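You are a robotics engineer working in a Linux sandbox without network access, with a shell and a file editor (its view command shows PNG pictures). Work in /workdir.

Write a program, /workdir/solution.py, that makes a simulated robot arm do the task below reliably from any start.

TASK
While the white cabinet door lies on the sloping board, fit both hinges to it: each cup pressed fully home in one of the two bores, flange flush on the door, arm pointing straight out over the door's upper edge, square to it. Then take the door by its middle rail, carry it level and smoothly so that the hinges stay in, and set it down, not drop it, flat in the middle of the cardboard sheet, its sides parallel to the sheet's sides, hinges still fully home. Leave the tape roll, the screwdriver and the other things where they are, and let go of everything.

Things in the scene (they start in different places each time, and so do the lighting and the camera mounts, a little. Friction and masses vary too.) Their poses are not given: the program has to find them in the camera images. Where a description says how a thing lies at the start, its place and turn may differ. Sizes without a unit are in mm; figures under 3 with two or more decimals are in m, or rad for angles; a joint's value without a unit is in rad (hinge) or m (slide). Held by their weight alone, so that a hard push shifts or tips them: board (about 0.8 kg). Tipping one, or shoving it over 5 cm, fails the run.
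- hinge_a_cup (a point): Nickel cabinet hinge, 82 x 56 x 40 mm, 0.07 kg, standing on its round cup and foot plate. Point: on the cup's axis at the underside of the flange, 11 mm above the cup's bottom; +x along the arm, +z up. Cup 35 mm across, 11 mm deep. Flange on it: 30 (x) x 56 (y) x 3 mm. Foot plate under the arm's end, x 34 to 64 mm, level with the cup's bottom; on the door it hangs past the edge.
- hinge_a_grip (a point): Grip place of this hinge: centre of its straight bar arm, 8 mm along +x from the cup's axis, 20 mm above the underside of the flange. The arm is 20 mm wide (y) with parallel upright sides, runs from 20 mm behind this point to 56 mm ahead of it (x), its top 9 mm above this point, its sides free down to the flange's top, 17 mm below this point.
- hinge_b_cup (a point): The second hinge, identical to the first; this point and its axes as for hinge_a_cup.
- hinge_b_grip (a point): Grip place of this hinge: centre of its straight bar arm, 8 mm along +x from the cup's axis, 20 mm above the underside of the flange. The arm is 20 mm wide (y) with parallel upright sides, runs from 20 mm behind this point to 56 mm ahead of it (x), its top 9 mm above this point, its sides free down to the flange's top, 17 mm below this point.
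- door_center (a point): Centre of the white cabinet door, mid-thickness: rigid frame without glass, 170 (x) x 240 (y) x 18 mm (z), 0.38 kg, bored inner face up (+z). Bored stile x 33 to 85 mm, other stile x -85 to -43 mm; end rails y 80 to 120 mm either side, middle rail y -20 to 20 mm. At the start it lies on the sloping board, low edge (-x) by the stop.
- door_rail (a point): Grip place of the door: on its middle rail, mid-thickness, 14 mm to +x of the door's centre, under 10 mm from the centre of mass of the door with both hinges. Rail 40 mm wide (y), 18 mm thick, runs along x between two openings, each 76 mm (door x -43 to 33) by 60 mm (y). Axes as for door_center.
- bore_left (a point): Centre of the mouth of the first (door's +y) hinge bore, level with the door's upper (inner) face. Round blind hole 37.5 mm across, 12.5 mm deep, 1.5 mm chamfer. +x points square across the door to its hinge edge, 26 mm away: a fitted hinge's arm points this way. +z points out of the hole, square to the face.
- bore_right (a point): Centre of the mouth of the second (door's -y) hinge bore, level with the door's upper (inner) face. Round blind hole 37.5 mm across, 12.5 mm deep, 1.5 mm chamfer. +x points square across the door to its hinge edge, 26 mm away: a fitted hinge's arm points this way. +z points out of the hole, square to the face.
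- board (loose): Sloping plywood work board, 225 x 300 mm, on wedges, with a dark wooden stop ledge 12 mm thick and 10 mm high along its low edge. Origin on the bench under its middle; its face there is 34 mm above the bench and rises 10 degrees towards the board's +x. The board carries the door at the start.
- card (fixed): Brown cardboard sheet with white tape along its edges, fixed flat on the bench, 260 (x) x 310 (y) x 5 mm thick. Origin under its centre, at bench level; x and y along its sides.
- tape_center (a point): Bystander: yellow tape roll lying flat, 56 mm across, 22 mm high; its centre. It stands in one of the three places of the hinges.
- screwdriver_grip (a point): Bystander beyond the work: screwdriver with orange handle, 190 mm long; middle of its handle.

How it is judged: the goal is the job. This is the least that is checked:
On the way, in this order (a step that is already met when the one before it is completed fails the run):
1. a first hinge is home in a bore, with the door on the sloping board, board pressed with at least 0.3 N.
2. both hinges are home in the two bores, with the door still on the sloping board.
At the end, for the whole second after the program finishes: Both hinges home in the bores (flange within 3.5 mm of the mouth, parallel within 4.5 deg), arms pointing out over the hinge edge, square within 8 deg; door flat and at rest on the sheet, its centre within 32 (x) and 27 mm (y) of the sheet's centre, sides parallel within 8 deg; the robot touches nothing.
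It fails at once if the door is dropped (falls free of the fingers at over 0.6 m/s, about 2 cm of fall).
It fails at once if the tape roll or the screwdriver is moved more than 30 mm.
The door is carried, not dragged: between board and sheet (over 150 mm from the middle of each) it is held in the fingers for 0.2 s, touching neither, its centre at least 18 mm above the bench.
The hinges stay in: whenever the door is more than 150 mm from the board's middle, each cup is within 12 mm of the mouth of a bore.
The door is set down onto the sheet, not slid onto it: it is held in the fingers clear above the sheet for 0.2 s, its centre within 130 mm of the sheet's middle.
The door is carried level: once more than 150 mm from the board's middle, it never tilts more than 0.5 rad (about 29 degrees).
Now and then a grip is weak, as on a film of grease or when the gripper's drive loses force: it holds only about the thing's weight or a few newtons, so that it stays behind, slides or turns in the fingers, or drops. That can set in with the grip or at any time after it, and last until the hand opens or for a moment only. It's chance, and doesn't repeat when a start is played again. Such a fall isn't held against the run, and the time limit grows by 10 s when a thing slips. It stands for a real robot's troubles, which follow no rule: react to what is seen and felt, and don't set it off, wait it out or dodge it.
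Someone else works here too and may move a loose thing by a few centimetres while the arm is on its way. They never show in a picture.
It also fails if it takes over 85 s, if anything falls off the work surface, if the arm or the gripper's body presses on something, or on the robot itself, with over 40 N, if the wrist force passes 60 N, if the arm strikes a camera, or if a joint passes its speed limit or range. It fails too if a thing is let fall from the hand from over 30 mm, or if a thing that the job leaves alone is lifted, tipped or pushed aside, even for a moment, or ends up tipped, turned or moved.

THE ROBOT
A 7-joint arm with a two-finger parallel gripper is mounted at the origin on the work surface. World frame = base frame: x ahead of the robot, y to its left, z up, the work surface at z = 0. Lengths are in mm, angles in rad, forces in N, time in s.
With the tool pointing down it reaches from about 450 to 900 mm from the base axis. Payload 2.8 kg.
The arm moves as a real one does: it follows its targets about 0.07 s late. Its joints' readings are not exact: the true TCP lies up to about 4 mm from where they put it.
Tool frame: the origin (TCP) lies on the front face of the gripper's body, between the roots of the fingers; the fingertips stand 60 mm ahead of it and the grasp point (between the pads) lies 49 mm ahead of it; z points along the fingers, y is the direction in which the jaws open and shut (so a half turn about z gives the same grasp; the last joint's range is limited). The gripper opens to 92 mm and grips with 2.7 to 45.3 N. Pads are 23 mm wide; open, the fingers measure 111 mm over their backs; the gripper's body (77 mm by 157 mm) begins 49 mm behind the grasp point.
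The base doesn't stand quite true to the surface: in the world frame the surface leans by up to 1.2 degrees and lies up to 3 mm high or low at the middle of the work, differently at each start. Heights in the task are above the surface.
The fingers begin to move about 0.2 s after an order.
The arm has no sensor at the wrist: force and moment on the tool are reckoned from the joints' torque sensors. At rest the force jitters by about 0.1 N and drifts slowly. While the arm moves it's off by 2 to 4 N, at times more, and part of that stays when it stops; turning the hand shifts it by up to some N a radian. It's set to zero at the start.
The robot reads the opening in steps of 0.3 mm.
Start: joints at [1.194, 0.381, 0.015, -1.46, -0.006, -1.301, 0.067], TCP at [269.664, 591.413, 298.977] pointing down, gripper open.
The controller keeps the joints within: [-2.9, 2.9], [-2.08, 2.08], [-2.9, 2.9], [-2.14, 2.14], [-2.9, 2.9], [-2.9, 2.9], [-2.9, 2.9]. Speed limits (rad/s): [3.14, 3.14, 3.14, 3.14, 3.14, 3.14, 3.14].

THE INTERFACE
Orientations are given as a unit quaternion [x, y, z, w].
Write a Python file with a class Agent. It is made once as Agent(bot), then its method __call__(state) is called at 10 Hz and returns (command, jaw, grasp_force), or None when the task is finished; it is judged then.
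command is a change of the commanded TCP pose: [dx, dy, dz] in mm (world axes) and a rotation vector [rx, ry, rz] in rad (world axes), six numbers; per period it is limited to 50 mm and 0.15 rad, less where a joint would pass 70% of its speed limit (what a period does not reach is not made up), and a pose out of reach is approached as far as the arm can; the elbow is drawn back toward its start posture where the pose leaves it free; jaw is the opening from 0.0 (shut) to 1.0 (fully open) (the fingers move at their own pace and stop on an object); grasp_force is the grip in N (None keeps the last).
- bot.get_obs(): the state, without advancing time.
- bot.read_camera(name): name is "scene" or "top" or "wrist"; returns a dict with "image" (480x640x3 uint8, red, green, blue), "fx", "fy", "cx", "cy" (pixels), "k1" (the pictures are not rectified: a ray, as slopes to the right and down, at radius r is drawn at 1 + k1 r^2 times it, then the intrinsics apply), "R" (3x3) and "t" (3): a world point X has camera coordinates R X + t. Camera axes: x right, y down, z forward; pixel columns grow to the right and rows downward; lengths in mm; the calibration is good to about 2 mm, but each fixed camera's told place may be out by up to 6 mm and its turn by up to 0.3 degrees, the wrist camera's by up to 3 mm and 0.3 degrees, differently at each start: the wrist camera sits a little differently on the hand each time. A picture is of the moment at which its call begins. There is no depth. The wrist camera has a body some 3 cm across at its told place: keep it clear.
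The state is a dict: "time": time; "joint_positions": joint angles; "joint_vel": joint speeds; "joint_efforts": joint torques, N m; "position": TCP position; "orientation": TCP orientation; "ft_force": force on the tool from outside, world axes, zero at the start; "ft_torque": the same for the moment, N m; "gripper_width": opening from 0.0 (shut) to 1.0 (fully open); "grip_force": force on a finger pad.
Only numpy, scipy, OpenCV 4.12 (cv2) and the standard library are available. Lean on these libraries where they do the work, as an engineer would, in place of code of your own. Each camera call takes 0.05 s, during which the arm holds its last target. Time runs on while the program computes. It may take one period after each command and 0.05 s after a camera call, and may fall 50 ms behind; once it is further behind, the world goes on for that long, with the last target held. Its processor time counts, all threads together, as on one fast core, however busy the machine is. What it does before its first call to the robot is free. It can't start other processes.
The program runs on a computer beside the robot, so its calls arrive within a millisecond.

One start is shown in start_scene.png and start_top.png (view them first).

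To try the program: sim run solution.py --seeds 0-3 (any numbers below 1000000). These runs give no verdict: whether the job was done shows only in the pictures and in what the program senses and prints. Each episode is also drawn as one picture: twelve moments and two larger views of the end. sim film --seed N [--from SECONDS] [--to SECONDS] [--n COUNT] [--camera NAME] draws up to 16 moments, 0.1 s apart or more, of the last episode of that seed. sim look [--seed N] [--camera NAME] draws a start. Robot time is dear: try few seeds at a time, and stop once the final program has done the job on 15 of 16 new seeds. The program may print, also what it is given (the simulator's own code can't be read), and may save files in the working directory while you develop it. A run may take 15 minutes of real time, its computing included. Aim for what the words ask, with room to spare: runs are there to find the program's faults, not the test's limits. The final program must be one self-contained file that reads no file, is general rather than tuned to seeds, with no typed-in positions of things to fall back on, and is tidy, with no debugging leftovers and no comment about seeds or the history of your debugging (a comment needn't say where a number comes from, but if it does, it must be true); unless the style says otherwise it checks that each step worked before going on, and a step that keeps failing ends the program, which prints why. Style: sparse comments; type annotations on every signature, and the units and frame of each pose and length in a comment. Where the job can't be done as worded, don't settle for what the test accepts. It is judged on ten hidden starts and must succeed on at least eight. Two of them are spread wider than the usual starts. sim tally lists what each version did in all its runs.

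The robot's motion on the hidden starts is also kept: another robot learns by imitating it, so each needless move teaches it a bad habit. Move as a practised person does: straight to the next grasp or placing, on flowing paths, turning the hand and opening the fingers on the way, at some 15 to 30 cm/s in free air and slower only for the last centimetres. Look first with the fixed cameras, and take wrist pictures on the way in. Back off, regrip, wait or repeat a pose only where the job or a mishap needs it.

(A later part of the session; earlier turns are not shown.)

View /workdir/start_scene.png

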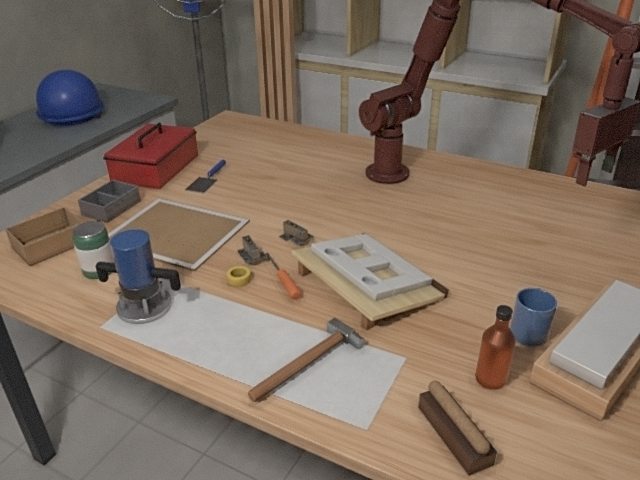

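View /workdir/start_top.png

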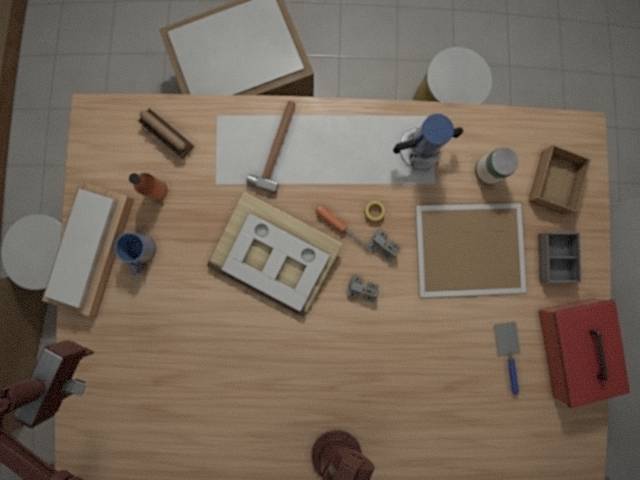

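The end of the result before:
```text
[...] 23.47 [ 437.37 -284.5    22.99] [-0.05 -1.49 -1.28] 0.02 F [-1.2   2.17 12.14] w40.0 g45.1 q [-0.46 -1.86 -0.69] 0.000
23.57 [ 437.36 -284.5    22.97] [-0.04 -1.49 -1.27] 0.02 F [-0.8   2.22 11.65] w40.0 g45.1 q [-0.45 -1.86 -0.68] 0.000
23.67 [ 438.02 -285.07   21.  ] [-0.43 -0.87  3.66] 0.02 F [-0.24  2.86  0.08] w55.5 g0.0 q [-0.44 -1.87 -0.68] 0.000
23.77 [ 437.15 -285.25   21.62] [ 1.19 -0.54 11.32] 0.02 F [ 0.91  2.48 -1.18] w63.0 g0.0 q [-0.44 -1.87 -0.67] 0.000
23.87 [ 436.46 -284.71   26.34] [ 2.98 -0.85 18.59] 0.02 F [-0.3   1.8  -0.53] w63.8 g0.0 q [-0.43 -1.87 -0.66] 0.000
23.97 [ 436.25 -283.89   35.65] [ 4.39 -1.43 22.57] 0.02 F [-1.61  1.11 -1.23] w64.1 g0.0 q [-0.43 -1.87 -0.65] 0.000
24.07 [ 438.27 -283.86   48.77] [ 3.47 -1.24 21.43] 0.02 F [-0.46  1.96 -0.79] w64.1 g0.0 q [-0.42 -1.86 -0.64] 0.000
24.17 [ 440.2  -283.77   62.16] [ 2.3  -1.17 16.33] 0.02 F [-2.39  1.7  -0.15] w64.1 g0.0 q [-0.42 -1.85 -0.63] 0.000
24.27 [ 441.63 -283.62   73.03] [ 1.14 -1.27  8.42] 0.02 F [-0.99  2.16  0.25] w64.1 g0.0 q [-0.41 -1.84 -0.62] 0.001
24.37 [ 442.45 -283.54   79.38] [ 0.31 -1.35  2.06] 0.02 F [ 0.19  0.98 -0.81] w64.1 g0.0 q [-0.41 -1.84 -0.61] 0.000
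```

```bash
cd /workdir; python3 show.py 535_5819 37 38 41 42 44 47
cat > ba.py <<'E'
from dv import *
from scipy.optimize import least_squares
from scipy.sparse import lil_matrix
import sys
def hm(p):
    return Model(np.vstack([rect(p['sx0'],p['sx1'],-p['sw'],p['sw'],p['sz'],DARK,2),disc(p['d1'],0,p['dz'],p['dr'],BRASS),disc(p['d2'],0,p['dz'],p['dr'],BRASS),
      rect(-12+p['bi'],64-p['bi'],-10+p['bj'],10-p['bj'],p['bz'],ANY,3,.5),rect(-15+p['fi'],15-p['fi'],-28+p['fi'],28-p['fi'],p['fz'],ANY,3,.5),rect(34+p['fi'],64-p['fi'],-p['ow'],p['ow'],p['oz'],ANY,3,.5),
      *[disc(0,s*p['ay'],3.2,p['ar'],DARK) for s in(1,-1)],*[disc(p['cx'],s*p['cy'],p['cz'],p['cr'],DARK) for s in(1,-1)]]),solid=BAR)
P=dict(sx0=18.5,sx1=54,sw=4,sz=29.2,d1=48.7,d2=27.6,dz=29.8,dr=3.6,bi=.2,bj=.2,bz=28.8,fi=0,fz=2.8,ow=25,oz=-7,ay=22.4,ar=3.7,cx=49,cy=18.2,cz=-6.7,cr=3.3)
S={k:2. for k in P};S.update(sz=.03,fi=.05,fz=.2,bi=.2,bj=.2,bz=.2)
obs=[]
for f in sorted(glob.glob('d/r_*.pkl'))[:6]:
    d=pickle.load(open(f,'rb'));nh=0
    for c in d['pics']:
        for n,ok,T,sup,cnt,hid in c['ev']:
            if ok and cnt>150 and (n=='hinge' or n=='heldH' and (nh:=nh+1)%4==0):
                v=View(c,View(c).camera@d['mount']);v.hidden=np.unpackbits(hid).reshape(480,640);obs.append([v,T,n])
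print(len(obs));keys=list(P);x0=np.array([P[k] for k in keys]);sg=np.array([S[k] for k in keys]);x=x0.copy()
N=len(hm(P).edges)
def pts(x):
    e=hm(dict(zip(keys,x))).edges;return e
for it in range(8):
    e0=pts(x);E=np.c_[e0,np.arange(len(e0))];dP=[]
    for i in range(len(x)):
        e=pts(x+1e-4*np.eye(len(x))[i])
        if len(e)!=len(e0): e=pts(x-1e-4*np.eye(len(x))[i]);dP.append(-(e-e0)[:,:3]/1e-4)
        else: dP.append((e-e0)[:,:3]/1e-4)
    H=np.diag(1/sg**2)*len(obs)/3;g=H@(x0-x);sups=[]
    for o in obs:
        v,T,n=o;m=Model(E,solid=BAR);fit=refine(v,m,Estimate(T,spread((5,5,5),(3,3,3))),(3,2));T=o[1]=fit.pose;sups.append(fit.support)
        e=in_sight(v,m,T);idx=e[:,13].astype(int);off,con,nr=edge_offsets(v,e,T,2);u=v.project(T,e[:,:3])
        Jp=np.array([((v.project(T,e[:,:3]+.01*q[idx])-u)*nr).sum(1)/.01 for q in dP]).T
        Jt=np.array([((v.project(T@pose(q[:3],q[3:]),e[:,:3])-u)*nr).sum(1)/1e-4 for q in 1e-4*np.eye(6)]).T
        w=e[:,12]*(con>.05)/(1+(off/.9)**2);A=Jt.T@(Jt*w[:,None]);B=Jt.T@(Jp*w[:,None])
        H=H+Jp.T@(Jp*w[:,None])-B.T@np.linalg.solve(A,B);g=g+Jp.T@(w*off)-B.T@np.linalg.solve(A,Jt.T@(w*off))
    x=x+np.linalg.solve(H,g);print(np.mean(sups),np.min(sups))
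print({k:round(float(a),2) for k,a in zip(keys,x)})
for v,T,n in obs:
    if n=='hinge': print(T[:3,3],round(v.camera[2,3]),round(np.degrees(tilt(T)),1))
E
python3 ba.py
```

View /workdir/v.png

```text
35
0.7178247575269313 0.6095890410958904
0.8321578655949933 0.7843137254901961
0.8437238566160328 0.7929155313351499
0.8448849857421044 0.779291553133515
0.8464050748702192 0.776566757493188
0.8466808629846595 0.7874659400544959
0.8480156219077176 0.784741144414169
0.8478990895434583 0.7843137254901961
{'sx0': 19.3, 'sx1': 53.93, 'sw': 4.11, 'sz': 29.2, 'd1': 48.86, 'd2': 28.54, 'dz': 29.71, 'dr': 3.35, 'bi': 0.34, 'bj': 0.63, 'bz': 28.74, 'fi': 0.01, 'fz': 2.76, 'ow': 24.85, 'oz': -8.99, 'ay': 22.31, 'ar': 3.99, 'cx': 49.4, 'cy': 18.28, 'cz': -7.62, 'cr': 3.52}
[513.43 -25.6    8.24] 289 1.2
[513.46 -24.36   8.17] 275 1.2
[513.5  -23.16   8.68] 245 1.1
[513.47 -22.77   9.23] 208 1.2
[625.36   7.85   8.89] 259 0.6
[625.15   7.54   8.57] 258 0.8
[625.03   8.24   9.87] 254 0.7
[626.14   9.02   9.44] 243 0.8
[626.43   9.75  10.29] 236 0.7
[626.59  10.55  10.84] 224 0.5
[626.69  10.89  11.05] 207 0.5
[635.45 -25.26   5.21] 294 1.6
[635.29 -24.7    5.75] 284 1.6
[635.37 -24.39   5.9 ] 271 1.5
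[635.32 -24.19   6.43] 247 1.6
[635.37 -24.24   7.06] 211 1.6
[416.56 -78.95   8.23] 237 1.4
[416.94 -77.93   8.95] 223 1.5
[417.09 -77.62   9.92] 196 1.5
[674.88   5.71   4.97] 298 1.0
[674.55   6.43   4.41] 288 1.0
[673.83   7.66   5.26] 274 1.1
[673.52   8.42   5.99] 242 1.3
[673.51   8.79   7.  ] 204 1.4
```

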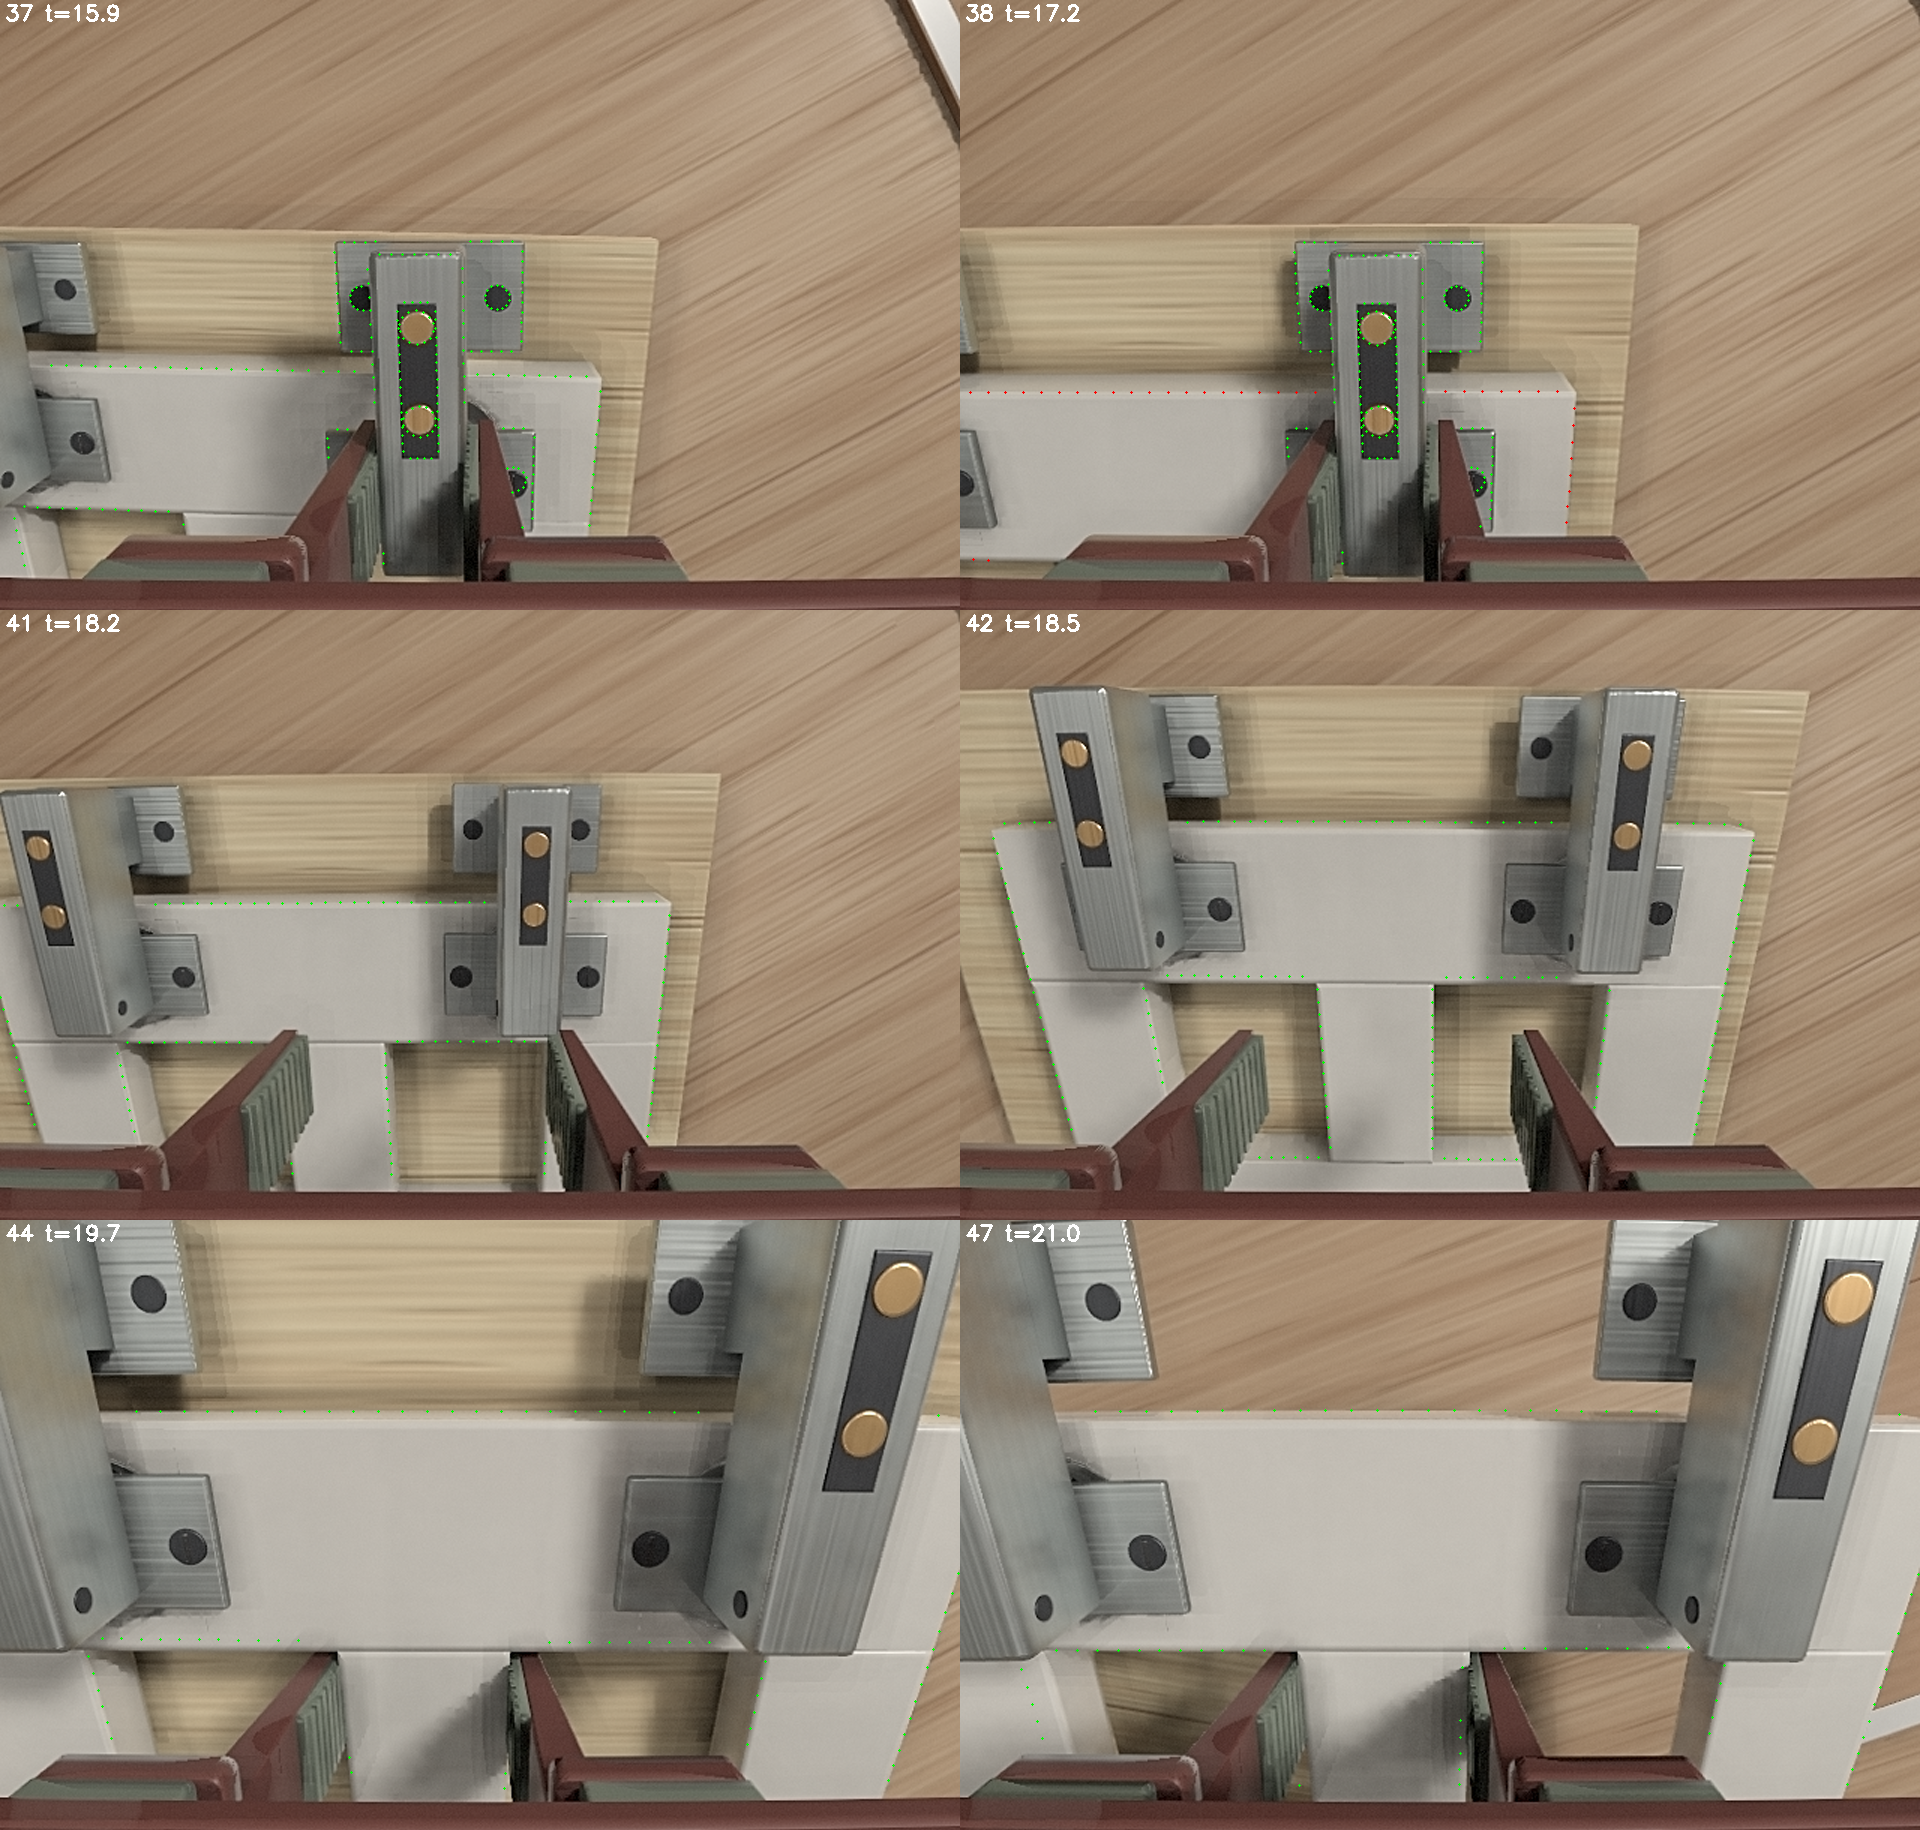

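```bash
cd /workdir; cat >> ba.py <<'E'
E
python3 - <<'E'
s=open('ba.py').read()
s=s.replace("S={k:2.","P.update(sx0=19.3,sx1=53.9,d2=28.5,dr=3.35,oz=-8.5,ar=3.9,cr=3.45,cz=-7.6,fi=float(sys.argv[1]),bi=.5,bj=.7)\nS={k:2.").replace("fi=.05","fi=.005").replace("bi=.2,bj=.2,bz=.2)","bi=1,bj=1,bz=.3)")
s=s[:s.index("for v,T,n in obs:\n    if")]+'''
G={}
for v,T,n in obs:
    if n=='hinge': G.setdefault(round(T[0,3]/8),[]).append((v.camera[2,3],T[2,3],np.degrees(tilt(T))))
print([round(float(np.polyfit(*np.array(g).T[:2],1)[0]),3) for g in G.values()],[round(float(np.mean(np.array(g)[:,2])),1) for g in G.values()])
'''
s=s.replace(";print(np.mean(sups),np.min(sups))","").replace("print({k:","print(np.mean(sups),np.min(sups),{k:")
open('ba.py','w').write(s)
s=open('vis.py').read()
s=s.replace('''    if model.solid is not None:
        eye = (inv(frame) @ view.camera)[:3, 3]
''','''    eye = (inv(frame) @ view.camera)[:3, 3]
    if model.wall:
        # Where a side wall shows, its foot is the outline and its top only a faint crease.
        sight = eye - edges[:, :3]
        width = (sight * edges[:, 6:9]).sum(1) * model.wall * view.focal[0] / sight[:, 2] ** 2
        parts = [edges[width < 0.7]]
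        for chosen, share, weight in (((width >= 0.7) & (width < 5), 0.5, 0.1), (width >= 5, 0, 0.3), (width >= 5, 1, 0.4)):
            part = edges[chosen]
            part[:, 2] -= share * model.wall
            part[:, 12] *= weight
            parts.append(part)
        edges = np.vstack(parts)
    if model.solid is not None:
''').replace('''    solid: Array''','''    wall: float = 0.0  # mm, height of the side walls under the edges
    solid: Array''').replace("    82, BAR)","    82, solid=BAR)").replace("    170)","    170, wall=17.5)").replace("WHITE, 5)","WHITE, 3.5)").replace("WHITE, 5, 0.7","WHITE, 3.5, 1")
open('vis.py','w').write(s)
E
for f in 0.3 0.55 0.8; do python3 ba.py $f; done
cat > c.py <<'E'
from dv import *
import sys
for ins in(0,.25,.5):
  m=Model(np.vstack([rect(-85+ins,85-ins,-120+ins,120-ins,9-ins/2,WHITE,3.5),rect(-43-ins,33+ins,20-ins,80+ins,9-ins/2,WHITE,3.5,1,-1),rect(-43-ins,33+ins,-80-ins,-20+ins,9-ins/2,WHITE,3.5,1,-1)]),wall=17.7)
  S=[]
  for f in sorted(glob.glob('d/r_*.pkl')):
    d=pickle.load(open(f,'rb'));T0=None
    for i,c in enumerate(d['pics']):
        for n,ok,T,sup,cnt,hid in c['ev']:
            if n=='door':
                if T0 is None:T0=T
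                v=View(c,View(c).camera@d['mount']);v.hidden=np.unpackbits(hid).reshape(480,640)
                e=refine(v,m,Estimate(T0,spread((2,2,2),(.3,.3,.5))),(8,4,2,2))
                if e.count>50:
                    S.append(e.support)
                    if ins==.25:print(i,twist(e.pose)[:3],np.degrees(twist(inv(T0)@e.pose)[3:]),round(e.support,2),e.count,round(v.camera[2,3]),np.sqrt(np.diag(e.cov))[:3])
  print(ins,np.mean(S),np.min(S))
E
python3 c.py
```

```text
35
0.9076936528361472 0.8339100346020761 {'sx0': 18.88, 'sx1': 53.1, 'sw': 4.08, 'sz': 29.2, 'd1': 48.1, 'd2': 28.01, 'dz': 29.78, 'dr': 3.32, 'bi': 1.3, 'bj': 1.48, 'bz': 28.76, 'fi': 0.3, 'fz': 2.74, 'ow': 24.62, 'oz': -8.26, 'ay': 22.09, 'ar': 3.95, 'cx': 49.07, 'cy': 18.14, 'cz': -7.36, 'cr': 3.5}
[-0.001, -0.032, -0.02, -0.034, -0.02] [0.7, 0.9, 1.0, 0.9, 1.4]
35
0.908150181334428 0.8206896551724138 {'sx0': 18.87, 'sx1': 52.92, 'sw': 4.06, 'sz': 29.2, 'd1': 47.94, 'd2': 27.96, 'dz': 29.79, 'dr': 3.3, 'bi': 1.52, 'bj': 1.52, 'bz': 28.76, 'fi': 0.55, 'fz': 2.76, 'ow': 24.46, 'oz': -7.73, 'ay': 21.98, 'ar': 3.94, 'cx': 48.94, 'cy': 18.04, 'cz': -7.07, 'cr': 3.48}
[0.003, -0.021, -0.013, -0.027, -0.011] [0.6, 1.0, 1.0, 0.9, 1.4]
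35
0.9031607256632039 0.782312925170068 {'sx0': 18.89, 'sx1': 52.75, 'sw': 4.04, 'sz': 29.2, 'd1': 47.8, 'd2': 27.93, 'dz': 29.79, 'dr': 3.28, 'bi': 1.73, 'bj': 1.57, 'bz': 28.76, 'fi': 0.8, 'fz': 2.78, 'ow': 24.28, 'oz': -7.14, 'ay': 21.86, 'ar': 3.92, 'cx': 48.79, 'cy': 17.92, 'cz': -6.75, 'cr': 3.46}
[0.009, -0.008, -0.006, -0.018, -0.001] [0.6, 0.9, 1.1, 0.9, 1.3]
0 0.7863095208759443 0.5388272583201269
4 [393.64 203.87  38.31] [-0.19 -0.01  0.03] 0.9 399 350 [0.11 0.21 0.35]
14 [392.51 205.29  38.35] [ 0.04 -0.08 -0.16] 0.8 87 260 [0.87 0.87 1.58]
15 [393.03 204.75  38.38] [ 0.01 -0.13 -0.15] 0.91 180 255 [0.17 0.27 0.32]
16 [393.04 204.9   38.26] [-0.05  0.07 -0.15] 0.88 168 246 [0.18 0.21 0.35]
17 [393.08 205.02  38.11] [-0.03  0.06 -0.19] 0.95 133 217 [0.21 0.3  0.43]
31 [392.62 204.68  38.78] [-0.06 -0.03 -0.23] 0.7 52 251 [1.27 2.   1.58]
32 [392.35 204.65  38.91] [-0.05 -0.03 -0.2 ] 0.61 104 256 [1.04 1.08 1.38]
33 [392.45 204.4   37.73] [ 0.05 -0.07  0.11] 0.66 98 259 [0.91 0.22 0.92]
34 [392.19 204.98  36.92] [-0.08 -0.06 -0.13] 0.86 85 261 [0.69 0.33 0.88]
35 [392.4  204.84  37.56] [-0.07 -0.02 -0.13] 0.8 88 260 [0.52 0.42 0.78]
36 [392.57 204.54  37.98] [-0.02  0.02 -0.12] 0.84 109 257 [0.3  0.25 0.49]
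37 [392.65 204.43  38.04] [ 0.01  0.03 -0.09] 0.85 132 247 [0.21 0.19 0.46]
38 [392.86 204.32  38.18] [-0.    0.05 -0.18] 0.81 98 216 [0.37 0.33 0.82]
39 [392.59 204.17  37.01] [ 0.01  0.04 -0.17] 0.84 99 222 [0.39 0.31 1.11]
40 [392.73 204.38  38.07] [-0.    0.01 -0.1 ] 0.8 144 249 [0.19 0.19 0.46]
41 [392.63 204.08  37.03] [-0.14 -0.08 -0.07] 0.75 243 262 [0.14 0.16 0.29]
42 [393.01 204.1   37.52] [-0.1  -0.57 -0.03] 0.79 329 248 [0.1  0.09 0.16]
43 [393.13 204.07  37.69] [-0.15 -0.51 -0.1 ] 0.76 280 218 [0.09 0.08 0.15]
6 [524.06 255.94  40.79] [-0.02 -0.07 -0.01] 0.96 308 334 [0.11 0.09 0.21]
16 [525.05 257.74  41.23] [-0.02  0.05 -0.06] 0.56 142 253 [0.46 0.59 0.74]
17 [525.1  257.34  41.77] [ 0.17  0.04 -0.32] 0.65 217 258 [0.48 0.38 0.59]
18 [524.58 256.94  42.26] [ 0.09  0.01 -0.13] 0.85 184 259 [0.5  0.2  0.67]
19 [524.83 256.9   42.69] [-0.02 -0.14  0.01] 0.89 150 261 [0.4  0.08 0.67]
20 [523.96 256.75  41.01] [-0.01  0.05 -0.02] 0.8 159 263 [0.43 0.21 0.72]
21 [524.05 256.53  40.79] [ 0.07  0.09 -0.13] 0.76 207 268 [0.2  0.19 0.39]
22 [524.11 256.53  40.87] [ 0.21 -0.01 -0.23] 0.68 212 267 [0.16 0.19 0.26]
23 [524.14 256.54  41.1 ] [ 0.05  0.01 -0.12] 0.53 179 257 [0.22 0.18 0.32]
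24 [525.13 255.56  43.37] [-0.06  0.06  0.01] 0.64 132 219 [0.39 0.44 0.66]
38 [524.14 256.29  41.23] [ 0.03 -0.15 -0.23] 0.86 174 259 [0.35 0.16 0.64]
39 [523.43 256.84  39.53] [ 0.01  0.14 -0.06] 0.8 206 261 [0.36 0.2  0.55]
40 [523.84 256.51  40.33] [-0.13  0.14 -0.03] 0.64 221 262 [0.26 0.19 0.35]
41 [523.85 255.87  41.04] [0.05 0.06 0.13] 0.73 151 259 [0.23 0.26 0.43]
42 [524.11 256.17  41.19] [0.15 0.05 0.04] 0.74 134 250 [0.24 0.17 0.39]
43 [524.4  256.32  41.38] [0.05 0.03 0.17] 0.61 102 219 [0.44 0.36 0.88]
44 [524.25 256.35  40.96] [0.01 0.02 0.08] 0.65 106 225 [0.41 0.27 0.88]
45 [524.26 256.5   41.95] [-0.   -0.01  0.08] 0.73 136 251 [0.3 0.2 0.6]
46 [523.89 256.18  40.41] [ 0.1   0.01 -0.02] 0.7 248 267 [0.14 0.13 0.26]
47 [523.57 256.27  40.42] [ 0.07 -0.   -0.06] 0.89 280 259 [0.1  0.09 0.15]
48 [523.86 256.27  40.57] [ 0.05  0.03 -0.01] 0.83 256 226 [0.07 0.1  0.12]
6 [475.7  225.92  39.99] [-0.17 -0.16 -0.08] 0.84 351 314 [0.17 0.1  0.36]
14 [474.22 226.53  41.16] [-0.08 -0.06 -0.2 ] 0.75 90 262 [1.09 0.19 1.14]
15 [475.27 227.25  41.1 ] [0.03 0.02 0.12] 0.79 105 264 [0.9  0.56 0.78]
16 [475.49 226.07  41.03] [-0.01 -0.07  0.34] 0.84 87 265 [0.69 0.55 1.03]
17 [475.52 226.26  41.76] [-0.04  0.04 -0.06] 0.94 129 263 [0.17 0.23 0.4 ]
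18 [475.55 226.51  41.79] [-0.05  0.07 -0.14] 0.78 180 254 [0.17 0.22 0.37]
19 [475.64 226.23  42.33] [-0.08  0.06 -0.11] 0.84 157 240 [0.2  0.23 0.36]
20 [475.75 226.25  42.18] [-0.08  0.06 -0.13] 0.76 135 219 [0.24 0.3  0.44]
0.25 0.7772189928101044 0.5255712731229598
0.5 0.7244935258910689 0.5249621785173981
```

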